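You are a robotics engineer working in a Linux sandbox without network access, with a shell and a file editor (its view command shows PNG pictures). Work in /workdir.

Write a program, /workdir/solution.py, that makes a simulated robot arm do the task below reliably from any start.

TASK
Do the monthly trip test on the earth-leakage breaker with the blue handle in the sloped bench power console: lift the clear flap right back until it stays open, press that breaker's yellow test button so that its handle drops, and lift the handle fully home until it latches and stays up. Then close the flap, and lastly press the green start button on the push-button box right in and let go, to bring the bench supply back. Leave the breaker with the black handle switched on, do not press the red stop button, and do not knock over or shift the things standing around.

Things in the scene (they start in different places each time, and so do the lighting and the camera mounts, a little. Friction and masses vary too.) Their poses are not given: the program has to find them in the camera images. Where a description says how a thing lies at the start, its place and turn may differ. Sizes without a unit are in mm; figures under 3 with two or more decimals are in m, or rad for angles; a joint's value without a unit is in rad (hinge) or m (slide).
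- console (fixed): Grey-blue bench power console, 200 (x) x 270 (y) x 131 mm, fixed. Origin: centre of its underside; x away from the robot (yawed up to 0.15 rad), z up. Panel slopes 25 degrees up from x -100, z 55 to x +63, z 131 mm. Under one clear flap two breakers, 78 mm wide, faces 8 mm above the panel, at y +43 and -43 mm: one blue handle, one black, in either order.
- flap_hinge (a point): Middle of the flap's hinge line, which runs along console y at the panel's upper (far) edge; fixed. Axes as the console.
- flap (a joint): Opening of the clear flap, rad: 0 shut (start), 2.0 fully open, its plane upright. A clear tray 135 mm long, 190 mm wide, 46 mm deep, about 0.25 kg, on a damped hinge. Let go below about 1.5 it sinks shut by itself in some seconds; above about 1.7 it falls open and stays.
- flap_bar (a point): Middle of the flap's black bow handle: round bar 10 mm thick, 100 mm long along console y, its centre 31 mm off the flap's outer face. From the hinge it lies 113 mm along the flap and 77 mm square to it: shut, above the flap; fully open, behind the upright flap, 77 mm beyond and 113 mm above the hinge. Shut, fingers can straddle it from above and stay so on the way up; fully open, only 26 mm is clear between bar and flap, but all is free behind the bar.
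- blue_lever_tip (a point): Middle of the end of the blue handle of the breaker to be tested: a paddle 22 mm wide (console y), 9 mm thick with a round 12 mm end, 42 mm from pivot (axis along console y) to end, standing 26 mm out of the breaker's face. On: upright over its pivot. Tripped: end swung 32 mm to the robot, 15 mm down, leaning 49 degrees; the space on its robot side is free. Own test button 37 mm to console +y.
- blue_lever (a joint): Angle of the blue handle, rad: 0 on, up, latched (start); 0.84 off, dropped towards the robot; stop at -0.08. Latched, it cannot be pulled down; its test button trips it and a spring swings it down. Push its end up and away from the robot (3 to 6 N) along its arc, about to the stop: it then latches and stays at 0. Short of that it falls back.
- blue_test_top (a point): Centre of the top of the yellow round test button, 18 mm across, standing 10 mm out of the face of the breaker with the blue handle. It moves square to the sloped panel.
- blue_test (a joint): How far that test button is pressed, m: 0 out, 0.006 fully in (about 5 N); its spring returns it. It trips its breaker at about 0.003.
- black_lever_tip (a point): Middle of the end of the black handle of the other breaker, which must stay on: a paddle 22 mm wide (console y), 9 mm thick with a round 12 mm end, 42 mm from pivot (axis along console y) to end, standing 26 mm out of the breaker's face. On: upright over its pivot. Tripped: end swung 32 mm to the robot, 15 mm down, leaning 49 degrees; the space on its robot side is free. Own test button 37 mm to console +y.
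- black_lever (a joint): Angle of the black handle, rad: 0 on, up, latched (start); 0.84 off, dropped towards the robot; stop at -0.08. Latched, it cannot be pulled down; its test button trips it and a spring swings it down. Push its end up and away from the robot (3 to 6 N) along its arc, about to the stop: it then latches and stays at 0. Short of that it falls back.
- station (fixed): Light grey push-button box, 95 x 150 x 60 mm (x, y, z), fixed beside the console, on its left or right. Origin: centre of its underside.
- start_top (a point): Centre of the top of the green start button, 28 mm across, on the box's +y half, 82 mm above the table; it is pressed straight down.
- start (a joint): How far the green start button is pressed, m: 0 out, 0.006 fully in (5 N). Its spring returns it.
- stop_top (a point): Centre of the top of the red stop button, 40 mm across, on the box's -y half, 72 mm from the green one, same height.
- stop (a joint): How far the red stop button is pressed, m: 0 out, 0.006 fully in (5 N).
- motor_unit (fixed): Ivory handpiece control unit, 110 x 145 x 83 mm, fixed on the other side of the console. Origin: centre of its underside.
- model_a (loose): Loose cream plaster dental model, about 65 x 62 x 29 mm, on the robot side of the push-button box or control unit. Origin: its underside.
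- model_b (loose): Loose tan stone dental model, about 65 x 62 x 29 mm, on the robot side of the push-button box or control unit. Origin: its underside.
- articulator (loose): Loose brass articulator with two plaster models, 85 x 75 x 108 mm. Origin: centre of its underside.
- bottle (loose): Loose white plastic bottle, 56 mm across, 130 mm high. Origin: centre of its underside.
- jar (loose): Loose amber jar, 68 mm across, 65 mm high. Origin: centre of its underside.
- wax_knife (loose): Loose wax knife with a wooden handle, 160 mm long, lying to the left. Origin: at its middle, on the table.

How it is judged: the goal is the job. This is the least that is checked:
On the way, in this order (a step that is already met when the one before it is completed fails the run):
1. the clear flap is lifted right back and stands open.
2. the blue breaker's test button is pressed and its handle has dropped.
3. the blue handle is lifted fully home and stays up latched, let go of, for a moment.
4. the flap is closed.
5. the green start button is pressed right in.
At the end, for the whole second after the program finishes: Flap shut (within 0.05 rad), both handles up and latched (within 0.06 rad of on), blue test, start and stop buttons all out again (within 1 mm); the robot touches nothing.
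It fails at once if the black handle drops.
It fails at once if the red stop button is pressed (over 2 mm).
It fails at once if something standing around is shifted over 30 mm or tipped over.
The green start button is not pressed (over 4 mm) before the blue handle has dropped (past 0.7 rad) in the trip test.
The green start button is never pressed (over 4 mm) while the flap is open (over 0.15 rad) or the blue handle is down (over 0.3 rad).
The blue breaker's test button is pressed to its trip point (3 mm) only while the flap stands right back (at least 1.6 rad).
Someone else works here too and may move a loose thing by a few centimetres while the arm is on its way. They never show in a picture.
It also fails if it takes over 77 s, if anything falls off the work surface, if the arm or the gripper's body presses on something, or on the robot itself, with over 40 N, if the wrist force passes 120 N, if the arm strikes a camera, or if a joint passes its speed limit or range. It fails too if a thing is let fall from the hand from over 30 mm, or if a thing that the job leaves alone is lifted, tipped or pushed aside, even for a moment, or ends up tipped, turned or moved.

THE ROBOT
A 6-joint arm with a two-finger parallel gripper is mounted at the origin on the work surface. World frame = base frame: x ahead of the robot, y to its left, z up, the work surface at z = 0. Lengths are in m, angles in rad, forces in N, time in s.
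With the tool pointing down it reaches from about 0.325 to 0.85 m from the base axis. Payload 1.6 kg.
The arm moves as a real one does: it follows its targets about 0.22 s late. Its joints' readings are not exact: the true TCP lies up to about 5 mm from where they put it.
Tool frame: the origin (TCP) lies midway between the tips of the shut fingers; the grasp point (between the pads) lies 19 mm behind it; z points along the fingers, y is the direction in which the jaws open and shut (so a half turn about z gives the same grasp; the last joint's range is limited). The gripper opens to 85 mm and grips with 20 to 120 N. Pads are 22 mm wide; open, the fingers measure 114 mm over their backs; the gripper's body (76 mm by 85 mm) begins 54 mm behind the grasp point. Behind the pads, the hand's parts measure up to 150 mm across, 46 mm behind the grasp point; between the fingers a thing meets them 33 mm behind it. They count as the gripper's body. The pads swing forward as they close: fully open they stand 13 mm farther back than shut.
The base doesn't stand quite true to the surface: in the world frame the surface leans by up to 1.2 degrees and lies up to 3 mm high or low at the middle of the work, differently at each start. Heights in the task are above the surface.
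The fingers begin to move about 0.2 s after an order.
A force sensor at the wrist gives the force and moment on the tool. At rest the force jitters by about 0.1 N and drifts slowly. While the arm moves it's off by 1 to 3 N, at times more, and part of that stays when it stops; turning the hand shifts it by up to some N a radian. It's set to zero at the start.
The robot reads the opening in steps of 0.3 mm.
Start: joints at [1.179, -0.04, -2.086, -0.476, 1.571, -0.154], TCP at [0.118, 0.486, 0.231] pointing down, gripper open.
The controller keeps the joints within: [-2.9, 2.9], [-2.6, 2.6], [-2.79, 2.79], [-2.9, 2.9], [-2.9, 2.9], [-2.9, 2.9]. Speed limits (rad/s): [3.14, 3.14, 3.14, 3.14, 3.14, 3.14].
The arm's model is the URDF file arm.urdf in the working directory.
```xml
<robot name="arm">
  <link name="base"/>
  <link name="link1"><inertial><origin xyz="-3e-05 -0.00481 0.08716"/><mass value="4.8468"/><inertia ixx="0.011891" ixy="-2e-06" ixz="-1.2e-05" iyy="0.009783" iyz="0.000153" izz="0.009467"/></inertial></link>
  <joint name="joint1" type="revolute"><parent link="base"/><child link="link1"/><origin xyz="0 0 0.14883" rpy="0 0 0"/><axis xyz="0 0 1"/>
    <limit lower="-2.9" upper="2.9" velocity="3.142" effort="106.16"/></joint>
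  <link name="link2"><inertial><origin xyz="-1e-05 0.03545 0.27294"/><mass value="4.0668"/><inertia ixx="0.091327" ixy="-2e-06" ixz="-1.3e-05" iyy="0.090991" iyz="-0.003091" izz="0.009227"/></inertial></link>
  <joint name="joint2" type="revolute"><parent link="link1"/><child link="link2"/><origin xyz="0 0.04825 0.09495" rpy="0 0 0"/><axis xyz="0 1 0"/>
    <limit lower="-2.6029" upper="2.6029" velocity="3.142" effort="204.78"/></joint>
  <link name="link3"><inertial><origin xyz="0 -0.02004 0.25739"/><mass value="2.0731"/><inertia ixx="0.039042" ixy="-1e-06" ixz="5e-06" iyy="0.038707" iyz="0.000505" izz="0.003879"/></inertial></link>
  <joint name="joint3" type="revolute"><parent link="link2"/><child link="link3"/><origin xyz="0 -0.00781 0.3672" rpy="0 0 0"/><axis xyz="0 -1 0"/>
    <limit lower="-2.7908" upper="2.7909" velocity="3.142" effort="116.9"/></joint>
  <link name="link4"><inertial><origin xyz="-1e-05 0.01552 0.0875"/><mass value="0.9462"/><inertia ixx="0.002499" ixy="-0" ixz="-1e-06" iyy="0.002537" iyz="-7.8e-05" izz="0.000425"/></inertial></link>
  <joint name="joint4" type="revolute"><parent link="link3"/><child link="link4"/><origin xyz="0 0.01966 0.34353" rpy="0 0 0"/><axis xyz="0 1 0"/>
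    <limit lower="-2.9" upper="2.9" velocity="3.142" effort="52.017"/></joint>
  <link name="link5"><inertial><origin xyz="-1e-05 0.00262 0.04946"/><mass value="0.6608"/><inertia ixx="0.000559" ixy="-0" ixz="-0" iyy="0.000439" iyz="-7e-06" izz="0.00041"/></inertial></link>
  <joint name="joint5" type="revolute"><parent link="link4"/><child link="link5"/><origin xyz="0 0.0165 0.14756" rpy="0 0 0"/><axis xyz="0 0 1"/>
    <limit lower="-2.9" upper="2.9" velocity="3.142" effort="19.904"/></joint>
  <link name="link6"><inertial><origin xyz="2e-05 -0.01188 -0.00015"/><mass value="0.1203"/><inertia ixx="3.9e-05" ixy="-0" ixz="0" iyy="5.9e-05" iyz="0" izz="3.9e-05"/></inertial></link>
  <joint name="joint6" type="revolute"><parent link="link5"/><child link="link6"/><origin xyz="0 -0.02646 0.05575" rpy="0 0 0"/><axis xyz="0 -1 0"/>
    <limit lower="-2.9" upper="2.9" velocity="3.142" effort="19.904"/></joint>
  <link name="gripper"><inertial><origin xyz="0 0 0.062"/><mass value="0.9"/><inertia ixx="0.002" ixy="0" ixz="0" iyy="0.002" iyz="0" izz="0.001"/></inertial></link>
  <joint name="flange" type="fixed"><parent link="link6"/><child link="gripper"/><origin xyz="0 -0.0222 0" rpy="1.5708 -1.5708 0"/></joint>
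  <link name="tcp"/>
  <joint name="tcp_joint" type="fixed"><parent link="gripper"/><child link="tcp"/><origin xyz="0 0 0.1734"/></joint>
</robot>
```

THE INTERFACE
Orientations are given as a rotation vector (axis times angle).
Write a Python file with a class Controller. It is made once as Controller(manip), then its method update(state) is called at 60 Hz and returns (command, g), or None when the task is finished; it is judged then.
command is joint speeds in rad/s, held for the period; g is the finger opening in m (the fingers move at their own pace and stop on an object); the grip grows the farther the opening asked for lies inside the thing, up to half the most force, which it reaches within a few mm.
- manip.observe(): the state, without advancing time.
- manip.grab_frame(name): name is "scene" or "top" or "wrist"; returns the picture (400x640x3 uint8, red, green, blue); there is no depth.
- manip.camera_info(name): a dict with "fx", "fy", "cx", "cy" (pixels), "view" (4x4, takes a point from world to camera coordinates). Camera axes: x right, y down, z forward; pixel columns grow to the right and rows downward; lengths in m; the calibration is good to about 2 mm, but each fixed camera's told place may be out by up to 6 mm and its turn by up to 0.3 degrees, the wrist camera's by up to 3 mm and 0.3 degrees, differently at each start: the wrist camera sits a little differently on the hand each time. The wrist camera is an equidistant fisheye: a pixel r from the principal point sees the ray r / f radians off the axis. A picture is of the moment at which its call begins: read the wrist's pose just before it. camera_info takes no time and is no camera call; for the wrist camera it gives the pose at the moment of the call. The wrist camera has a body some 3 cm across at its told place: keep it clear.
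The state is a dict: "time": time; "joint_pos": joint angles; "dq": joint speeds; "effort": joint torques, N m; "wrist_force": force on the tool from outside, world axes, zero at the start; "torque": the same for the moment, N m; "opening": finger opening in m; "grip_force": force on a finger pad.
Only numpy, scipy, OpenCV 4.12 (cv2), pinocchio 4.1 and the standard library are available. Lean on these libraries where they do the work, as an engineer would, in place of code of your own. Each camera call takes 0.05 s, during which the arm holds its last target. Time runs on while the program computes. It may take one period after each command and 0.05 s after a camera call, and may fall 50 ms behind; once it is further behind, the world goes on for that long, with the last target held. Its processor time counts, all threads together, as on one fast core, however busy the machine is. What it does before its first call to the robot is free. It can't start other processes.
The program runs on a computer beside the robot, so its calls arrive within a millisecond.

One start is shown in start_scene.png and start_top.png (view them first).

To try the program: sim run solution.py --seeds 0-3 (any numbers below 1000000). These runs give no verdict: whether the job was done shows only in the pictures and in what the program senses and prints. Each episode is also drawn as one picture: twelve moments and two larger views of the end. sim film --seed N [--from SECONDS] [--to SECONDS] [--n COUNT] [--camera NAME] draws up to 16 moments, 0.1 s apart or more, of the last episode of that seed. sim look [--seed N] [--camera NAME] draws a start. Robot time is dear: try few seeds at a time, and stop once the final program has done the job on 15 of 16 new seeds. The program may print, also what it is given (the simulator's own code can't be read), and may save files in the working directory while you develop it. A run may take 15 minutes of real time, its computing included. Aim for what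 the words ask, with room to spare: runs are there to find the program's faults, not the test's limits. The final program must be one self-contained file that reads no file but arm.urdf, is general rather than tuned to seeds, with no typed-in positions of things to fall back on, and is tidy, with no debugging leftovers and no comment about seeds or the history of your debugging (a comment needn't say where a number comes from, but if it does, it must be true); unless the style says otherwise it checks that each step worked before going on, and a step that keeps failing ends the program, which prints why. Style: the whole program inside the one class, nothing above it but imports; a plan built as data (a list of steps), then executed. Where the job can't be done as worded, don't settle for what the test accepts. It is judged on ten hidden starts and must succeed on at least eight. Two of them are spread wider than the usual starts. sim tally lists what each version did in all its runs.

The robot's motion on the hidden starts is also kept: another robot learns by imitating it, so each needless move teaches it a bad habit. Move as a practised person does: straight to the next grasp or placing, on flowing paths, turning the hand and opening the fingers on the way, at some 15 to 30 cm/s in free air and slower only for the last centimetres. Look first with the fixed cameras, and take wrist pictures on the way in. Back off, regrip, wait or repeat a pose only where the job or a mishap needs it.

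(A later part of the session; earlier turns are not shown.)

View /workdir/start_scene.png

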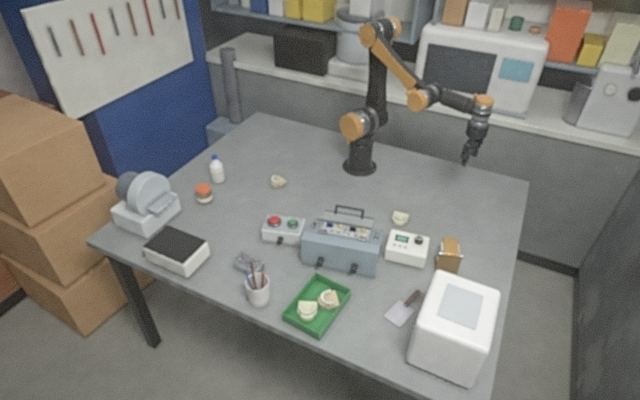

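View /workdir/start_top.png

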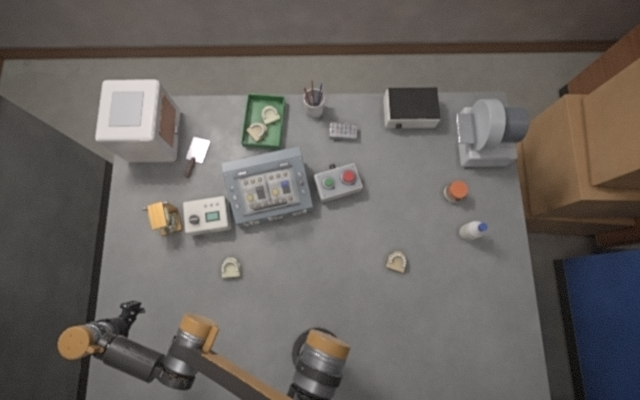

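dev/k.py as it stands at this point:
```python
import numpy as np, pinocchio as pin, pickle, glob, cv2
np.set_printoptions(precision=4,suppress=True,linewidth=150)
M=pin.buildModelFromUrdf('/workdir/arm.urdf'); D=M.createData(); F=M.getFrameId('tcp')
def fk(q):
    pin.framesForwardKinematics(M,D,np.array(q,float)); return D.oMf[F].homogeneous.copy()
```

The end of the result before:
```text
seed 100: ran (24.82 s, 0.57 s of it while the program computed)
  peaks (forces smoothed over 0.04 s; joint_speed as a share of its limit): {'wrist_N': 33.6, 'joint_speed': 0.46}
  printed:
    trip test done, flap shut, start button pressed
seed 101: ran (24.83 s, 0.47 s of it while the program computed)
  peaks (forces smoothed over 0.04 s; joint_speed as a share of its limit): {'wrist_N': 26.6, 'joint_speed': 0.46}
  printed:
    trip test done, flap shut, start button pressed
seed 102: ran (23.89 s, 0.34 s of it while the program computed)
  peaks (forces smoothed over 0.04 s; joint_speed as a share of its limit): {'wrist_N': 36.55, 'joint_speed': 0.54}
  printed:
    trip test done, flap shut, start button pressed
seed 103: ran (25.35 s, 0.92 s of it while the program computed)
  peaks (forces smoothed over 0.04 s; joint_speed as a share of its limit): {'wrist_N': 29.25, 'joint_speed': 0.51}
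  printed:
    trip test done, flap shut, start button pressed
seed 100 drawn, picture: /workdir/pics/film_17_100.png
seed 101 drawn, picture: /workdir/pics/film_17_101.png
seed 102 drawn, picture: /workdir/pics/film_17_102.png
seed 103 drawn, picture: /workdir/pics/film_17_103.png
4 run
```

```bash
cd /workdir/dev; python -c "
from k import *
for f in sorted(glob.glob('../data/run_*')):
    L,S=pickle.load(open(f,'rb')); t=np.array([l['time'] for l in L]); d=np.diff(t); print([(round(float(t[i]),1),round(float(d[i]),2)) for i in np.nonzero(d>.02)[0]])
"; cd ..; sim film --seed 103 --from 3 --to 24.5 --n 16 --camera wrist
```

View /workdir/pics/film_17_103.png

```text
[(0.0, 0.16), (2.3, 0.07), (2.8, 0.07), (3.1, 0.07), (7.1, 0.07), (8.2, 0.07), (8.5, 0.07), (8.8, 0.07), (12.8, 0.07), (13.9, 0.07), (14.2, 0.07), (14.5, 0.07)]
[(0.0, 0.17), (2.3, 0.07), (2.8, 0.07), (7.5, 0.07), (10.4, 0.07), (12.8, 0.07), (18.1, 0.07), (19.1, 0.07)]
[(0.0, 0.18), (2.8, 0.07), (3.2, 0.07), (8.4, 0.07), (11.2, 0.07), (13.7, 0.07), (19.1, 0.07), (20.0, 0.07)]
[(0.0, 0.18), (2.8, 0.07), (3.2, 0.07), (8.6, 0.12), (11.5, 0.07), (13.9, 0.07), (19.5, 0.07), (20.5, 0.07)]
[(0.0, 0.58), (2.7, 0.07), (3.1, 0.07), (8.4, 0.07), (11.1, 0.07), (13.5, 0.07), (19.1, 0.07), (19.8, 0.07)]
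[(0.0, 0.12), (3.0, 0.07), (3.5, 0.07), (8.9, 0.07), (11.1, 0.07), (11.7, 0.07), (17.1, 0.07), (19.6, 0.07), (25.2, 0.07), (25.9, 0.07)]
[(0.0, 0.12), (3.0, 0.07), (3.5, 0.07), (8.7, 0.07), (11.5, 0.07), (14.0, 0.07), (19.5, 0.07), (20.2, 0.07)]
[(0.0, 0.12), (2.2, 0.07), (2.6, 0.07), (7.8, 0.07), (10.5, 0.07), (13.0, 0.07), (18.5, 0.07), (19.2, 0.07)]
[(0.0, 0.12), (2.6, 0.07), (3.0, 0.07), (8.3, 0.07), (11.1, 0.07), (13.5, 0.07), (19.0, 0.07), (19.7, 0.07)]
[(0.0, 0.4), (2.9, 0.07), (3.3, 0.07), (7.4, 0.07), (8.8, 0.07), (9.0, 0.07), (14.0, 0.07), (16.4, 0.07), (18.8, 0.07), (21.6, 0.07), (24.9, 0.07), (30.4, 0.07), (31.3, 0.07), (34.8, 0.07)]
picture: /workdir/pics/part_3_103.png
```

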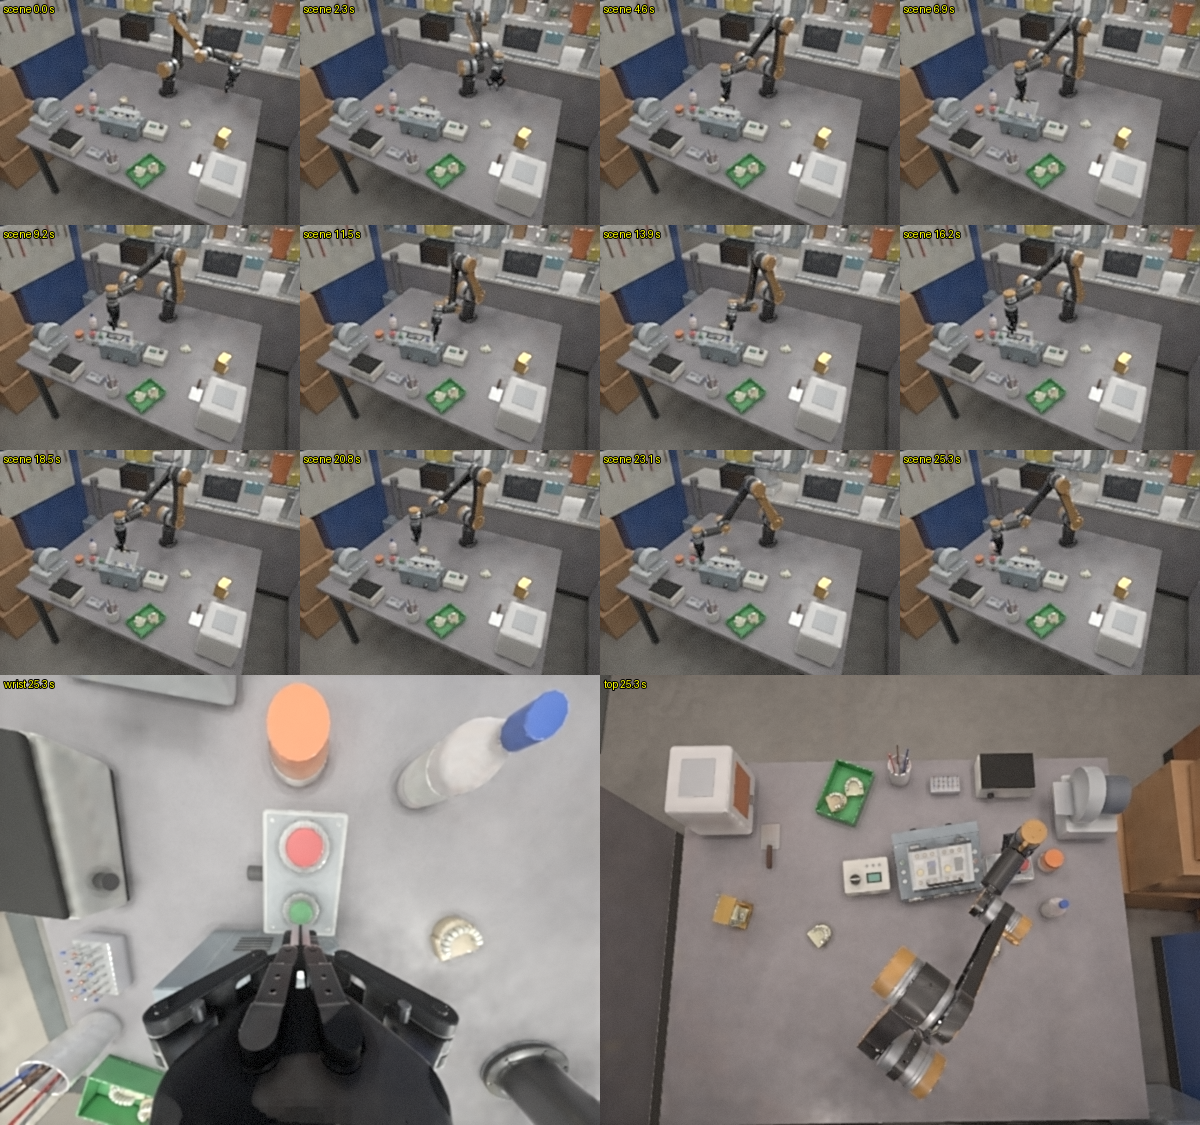

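View /workdir/pics/part_3_103.png

```bash
cd /workdir; sim run solution.py --seeds 104-109; sim run solution.py --seeds 110-115
```

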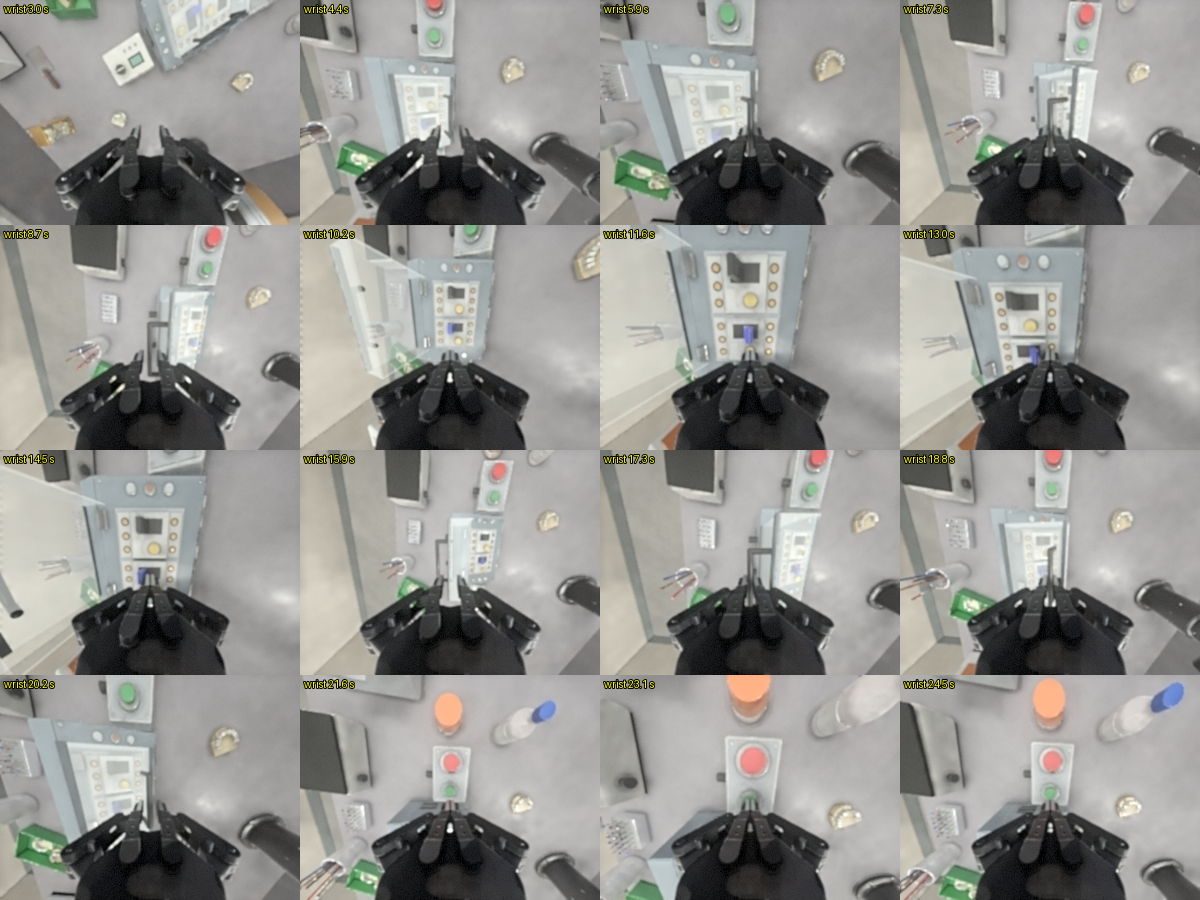

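```text
seed 104: ran (24.51 s, 0.31 s of it while the program computed)
  peaks (forces smoothed over 0.04 s; joint_speed as a share of its limit): {'wrist_N': 29.82, 'joint_speed': 0.51}
  printed:
    trip test done, flap shut, start button pressed
seed 105: ran (24.68 s, 0.32 s of it while the program computed)
  peaks (forces smoothed over 0.04 s; joint_speed as a share of its limit): {'wrist_N': 32.95, 'joint_speed': 0.51}
  printed:
    trip test done, flap shut, start button pressed
seed 106: ran (24.62 s, 0.32 s of it while the program computed)
  peaks (forces smoothed over 0.04 s; joint_speed as a share of its limit): {'wrist_N': 33.66, 'joint_speed': 0.47}
  printed:
    trip test done, flap shut, start button pressed
seed 107: ran (24.7 s, 0.37 s of it while the program computed)
  peaks (forces smoothed over 0.04 s; joint_speed as a share of its limit): {'wrist_N': 35.01, 'joint_speed': 0.46}
  printed:
    trip test done, flap shut, start button pressed
seed 108: ran (23.73 s)
  peaks (forces smoothed over 0.04 s; joint_speed as a share of its limit): {'wrist_N': 32.89, 'joint_speed': 0.52}
  printed:
    trip test done, flap shut, start button pressed
seed 109: ran (24.27 s)
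  peaks (forces smoothed over 0.04 s; joint_speed as a share of its limit): {'wrist_N': 35.65, 'joint_speed': 0.5}
  printed:
    trip test done, flap shut, start button pressed
seed 104 drawn, picture: /workdir/pics/film_23_104.png
seed 105 drawn, picture: /workdir/pics/film_23_105.png
seed 106 drawn, picture: /workdir/pics/film_23_106.png
seed 107 drawn, picture: /workdir/pics/film_23_107.png
seed 108 drawn, picture: /workdir/pics/film_23_108.png
seed 109 drawn, picture: /workdir/pics/film_23_109.png
6 run
seed 110: ran (24.52 s, 0.31 s of it while the program computed)
  peaks (forces smoothed over 0.04 s; joint_speed as a share of its limit): {'wrist_N': 33.53, 'joint_speed': 0.49}
  printed:
    trip test done, flap shut, start button pressed
seed 111: ran (25.22 s, 0.68 s of it while the program computed)
  peaks (forces smoothed over 0.04 s; joint_speed as a share of its limit): {'wrist_N': 34.22, 'joint_speed': 0.52}
  printed:
    trip test done, flap shut, start button pressed
seed 112: ran (24.43 s, 0.62 s of it while the program computed)
  peaks (forces smoothed over 0.04 s; joint_speed as a share of its limit): {'wrist_N': 29.53, 'joint_speed': 0.44}
  printed:
    trip test done, flap shut, start button pressed
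seed 113: ran (25.07 s, 0.72 s of it while the program computed)
  peaks (forces smoothed over 0.04 s; joint_speed as a share of its limit): {'wrist_N': 34.61, 'joint_speed': 0.52}
  printed:
    trip test done, flap shut, start button pressed
seed 114: ran (24.17 s)
  peaks (forces smoothed over 0.04 s; joint_speed as a share of its limit): {'wrist_N': 39.53, 'joint_speed': 0.46}
  printed:
    trip test done, flap shut, start button pressed
seed 115: ran (23.68 s)
  peaks (forces smoothed over 0.04 s; joint_speed as a share of its limit): {'wrist_N': 31.99, 'joint_speed': 0.5}
  printed:
    trip test done, flap shut, start button pressed
seed 110 drawn, picture: /workdir/pics/film_29_110.png
seed 111 drawn, picture: /workdir/pics/film_29_111.png
seed 112 drawn, picture: /workdir/pics/film_29_112.png
seed 113 drawn, picture: /workdir/pics/film_29_113.png
seed 114 drawn, picture: /workdir/pics/film_29_114.png
seed 115 drawn, picture: /workdir/pics/film_29_115.png
6 run
```

```bash
cd /workdir; python -c "
import cv2,glob,numpy as np
I=[cv2.imread(glob.glob(f'pics/film_*_{s}.png')[0]) for s in range(100,116)]
o=[cv2.resize(i[745:985,700:1100],None,fx=1.2,fy=1.2,interpolation=cv2.INTER_CUBIC) for i in I]
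w=[cv2.resize(i[760:1000,100:500],None,fx=1.2,fy=1.2)[60:200] for i in I]
o=[np.vstack(p) for p in zip(o,w)]
cv2.imwrite('/tmp/m.png',np.vstack([np.hstack(o[4*i:4*i+4]) for i in range(4)]))
def cell(i,k): return i[225*(k//4):225*(k//4)+225,300*(k%4):300*(k%4)+300][60:,:].astype(int)
d=[np.clip(abs(cv2.blur(cell(i,0).astype(np.uint8),(2,2)).astype(int)-cv2.blur(cell(i,11).astype(np.uint8),(2,2)))*4,0,255).astype(np.uint8) for i in I]
cv2.imwrite('/tmp/p.png',cv2.resize(np.vstack([np.hstack(d[4*i:4*i+4]) for i in range(4)]),None,fx=1.5,fy=1.5))"; sim tally | tail -30
```

View /tmp/m.png

View /tmp/p.png

```text
version 1, dev/probe0.py: 2 runs, on seeds 0-1; peak wrist force 0 N, highest fall 0 mm, largest shift of a thing to be left alone 0 mm
version 2, dev/probe1.py: 1 runs, on seeds 1; peak wrist force 2 N, highest fall 0 mm, largest shift of a thing to be left alone 0 mm
version 3, dev/logged.py: 1 runs, on seeds 1; peak wrist force 45 N, highest fall 0 mm, largest shift of a thing to be left alone 0 mm
version 4, dev/logged.py: 1 runs, on seeds 1; peak wrist force 38 N, highest fall 0 mm, largest shift of a thing to be left alone 0 mm
version 5, dev/logged.py: 1 runs, on seeds 0; peak wrist force 44 N, highest fall 0 mm, largest shift of a thing to be left alone 0 mm
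version 6, dev/logged.py: 3 runs, on seeds 0,5,43; peak wrist force 49 N, highest fall 0 mm, largest shift of a thing to be left alone 0 mm
version 7, dev/logged.py: 3 runs, on seeds 5,43-44; peak wrist force 36 N, highest fall 0 mm, largest shift of a thing to be left alone 0 mm
version 8, dev/logged.py: 1 runs, on seeds 20; peak wrist force 48 N, highest fall 0 mm, largest shift of a thing to be left alone 0 mm
version 9, solution.py as it stands: 16 runs, on seeds 100-115; peak wrist force 40 N, highest fall 0 mm, largest shift of a thing to be left alone 0 mm
```

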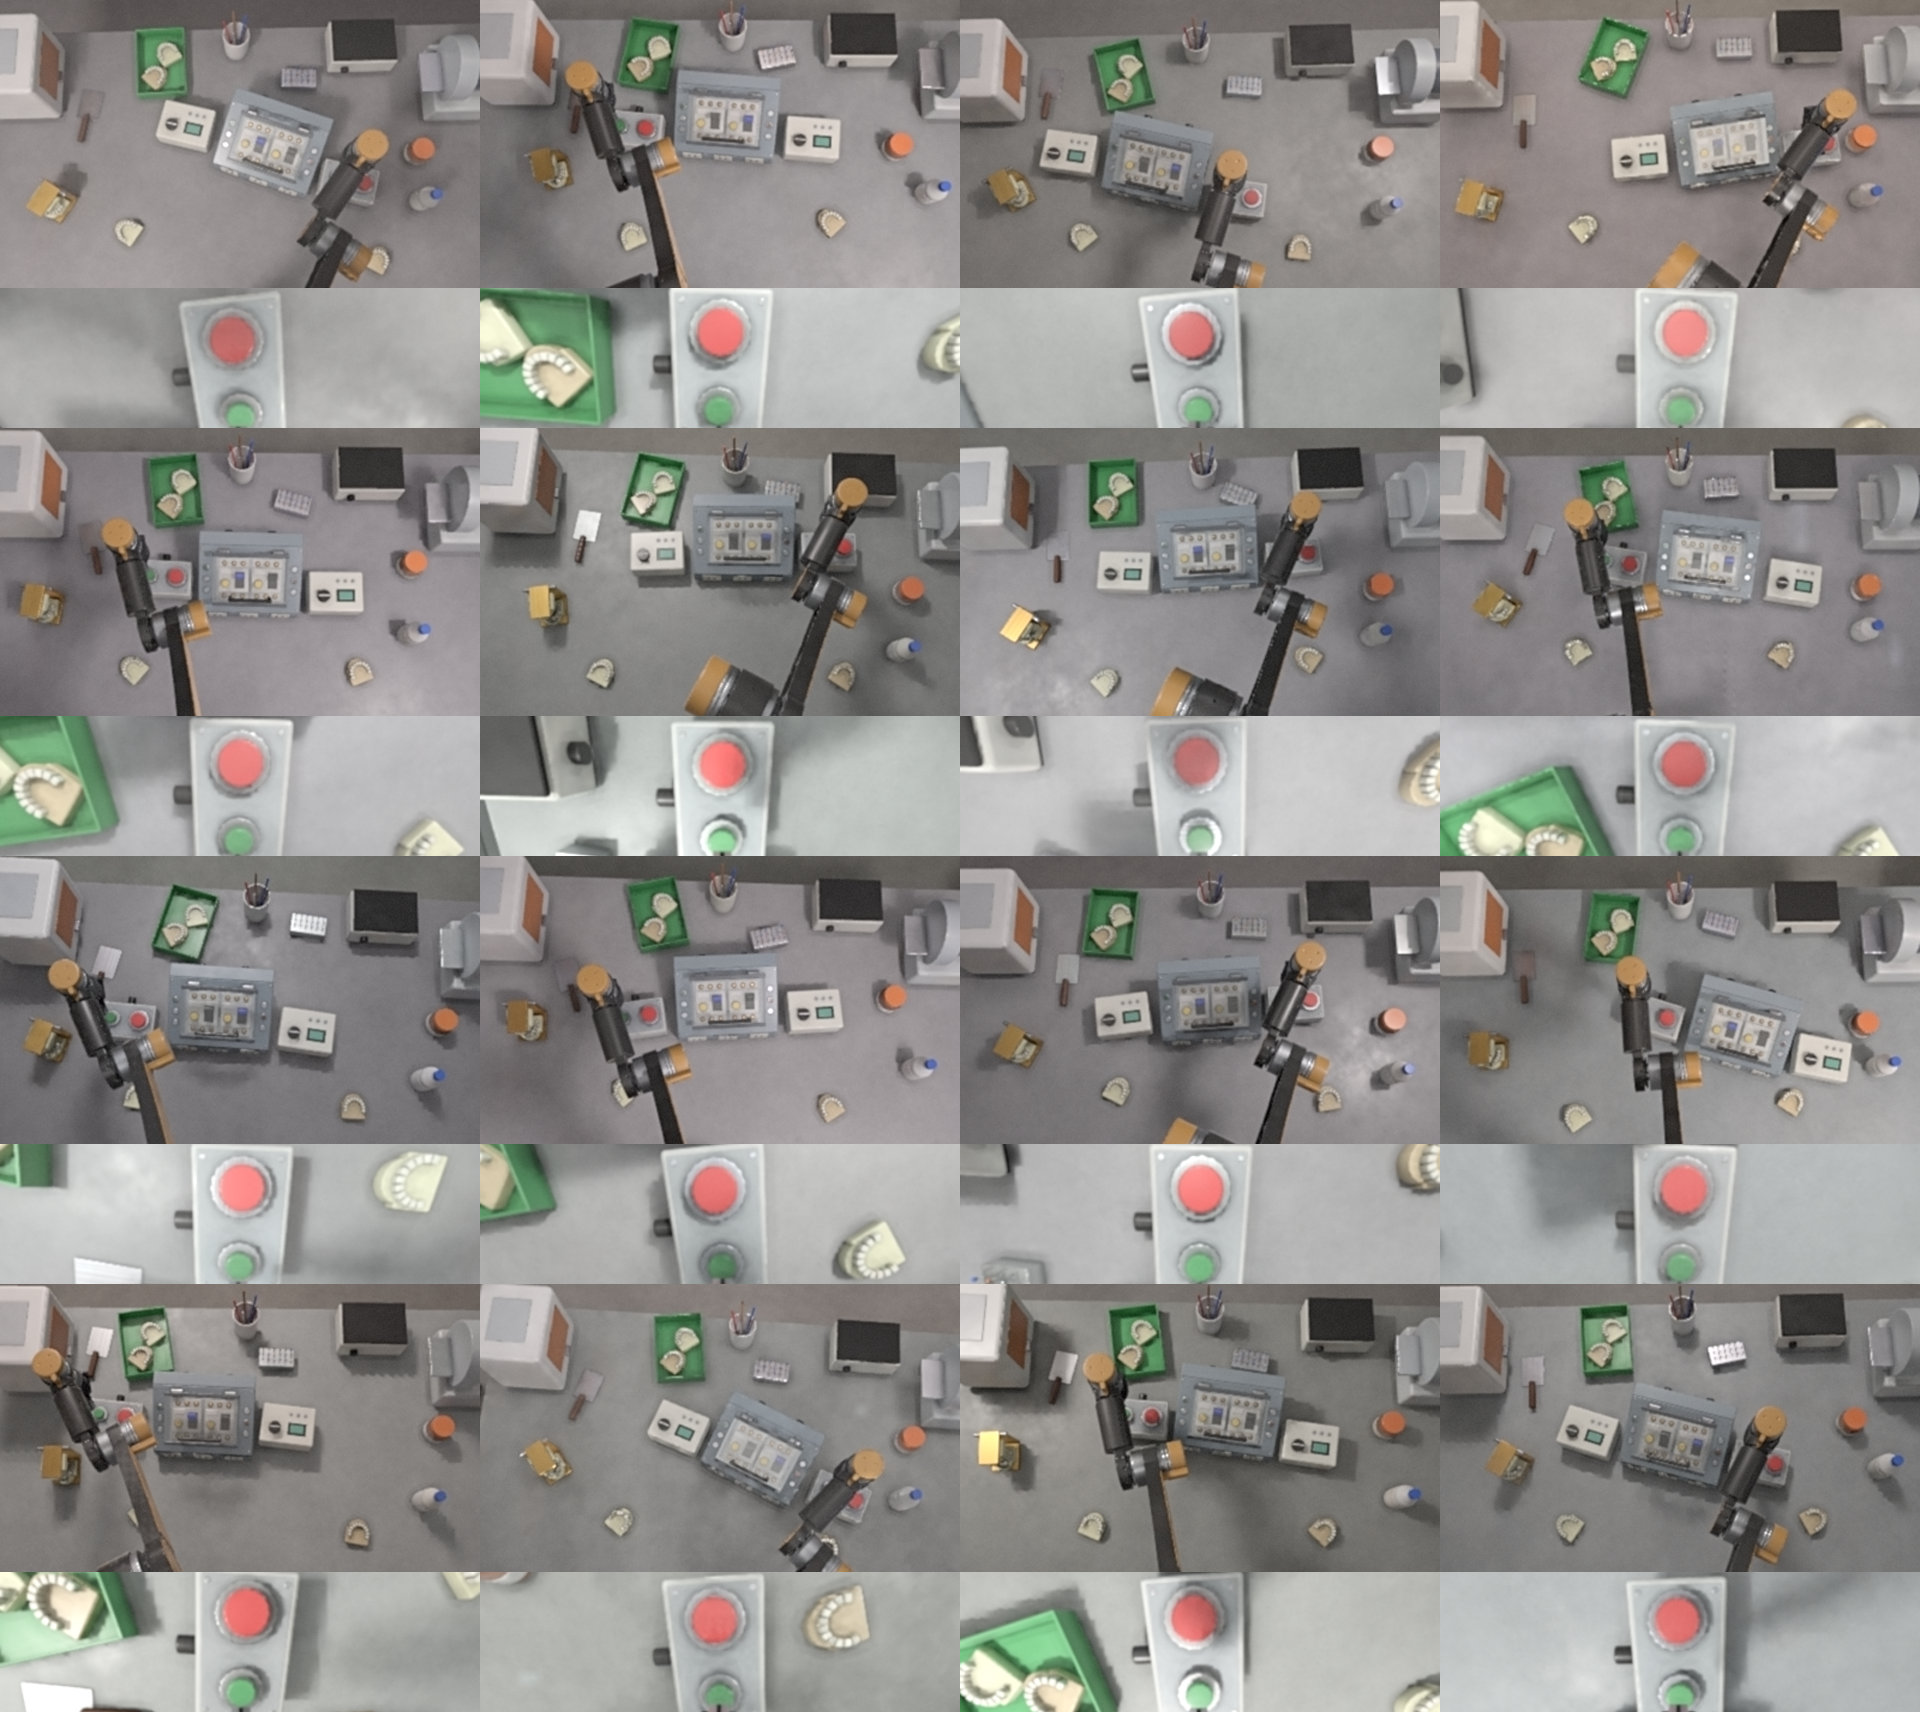

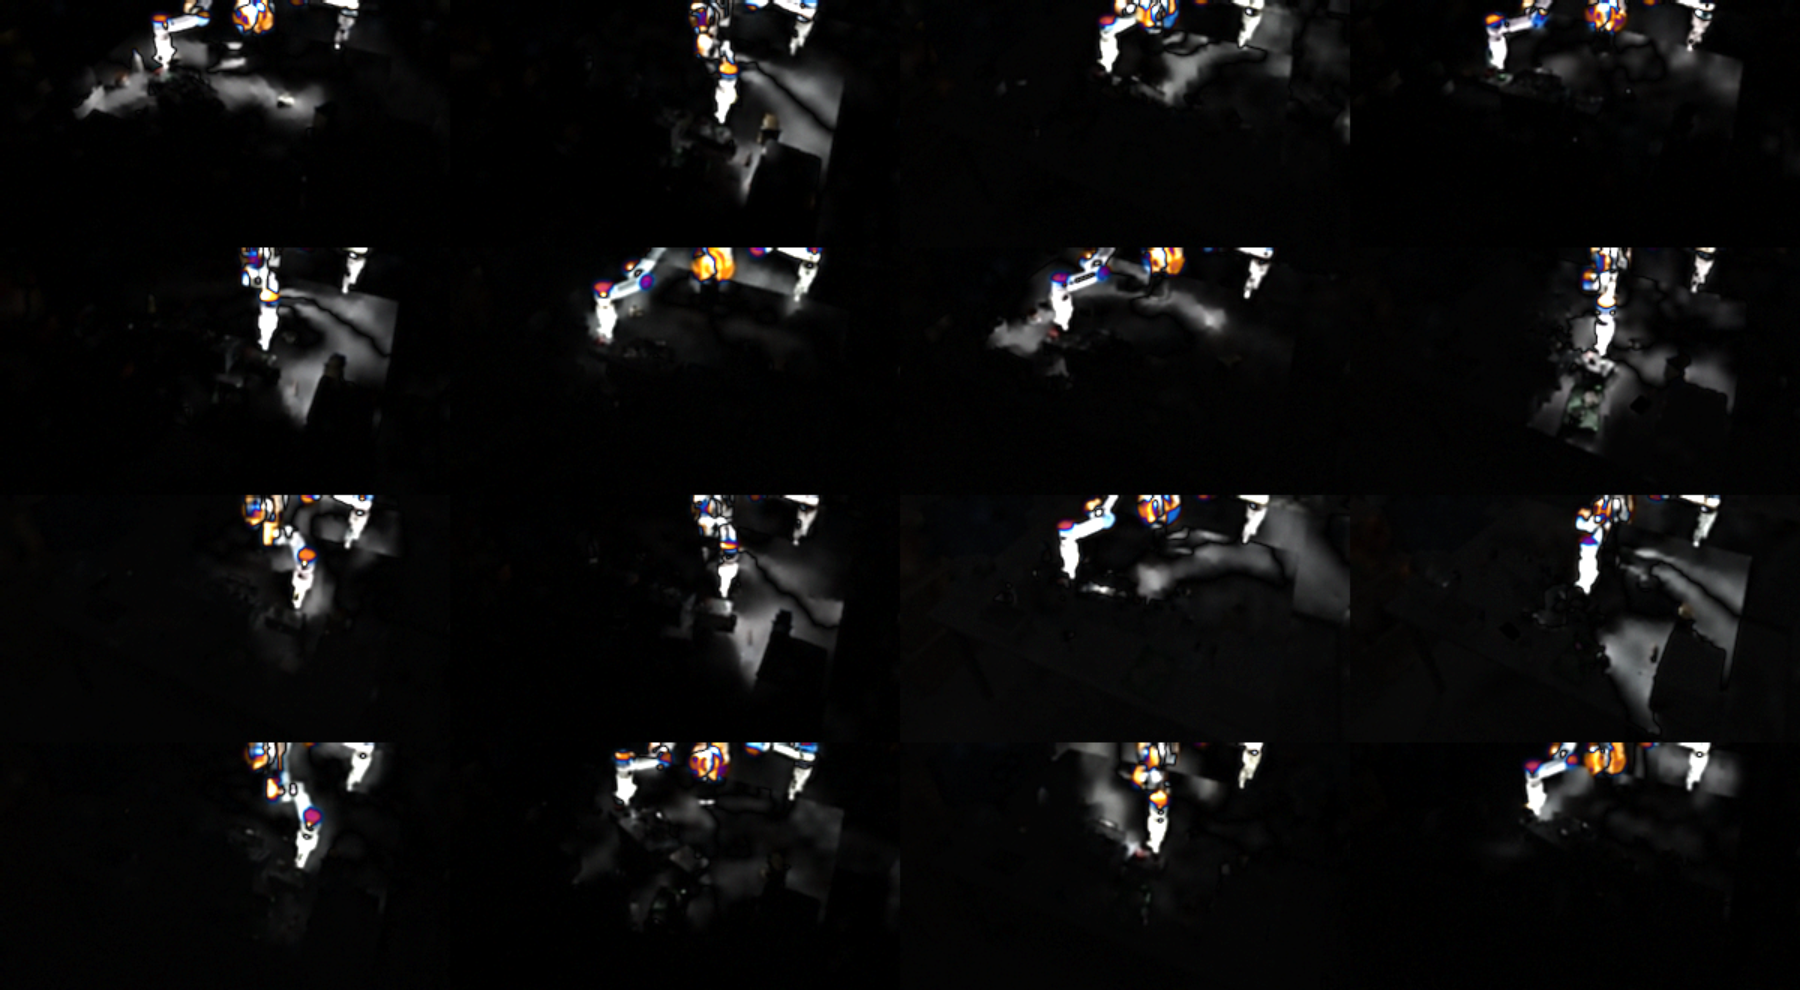

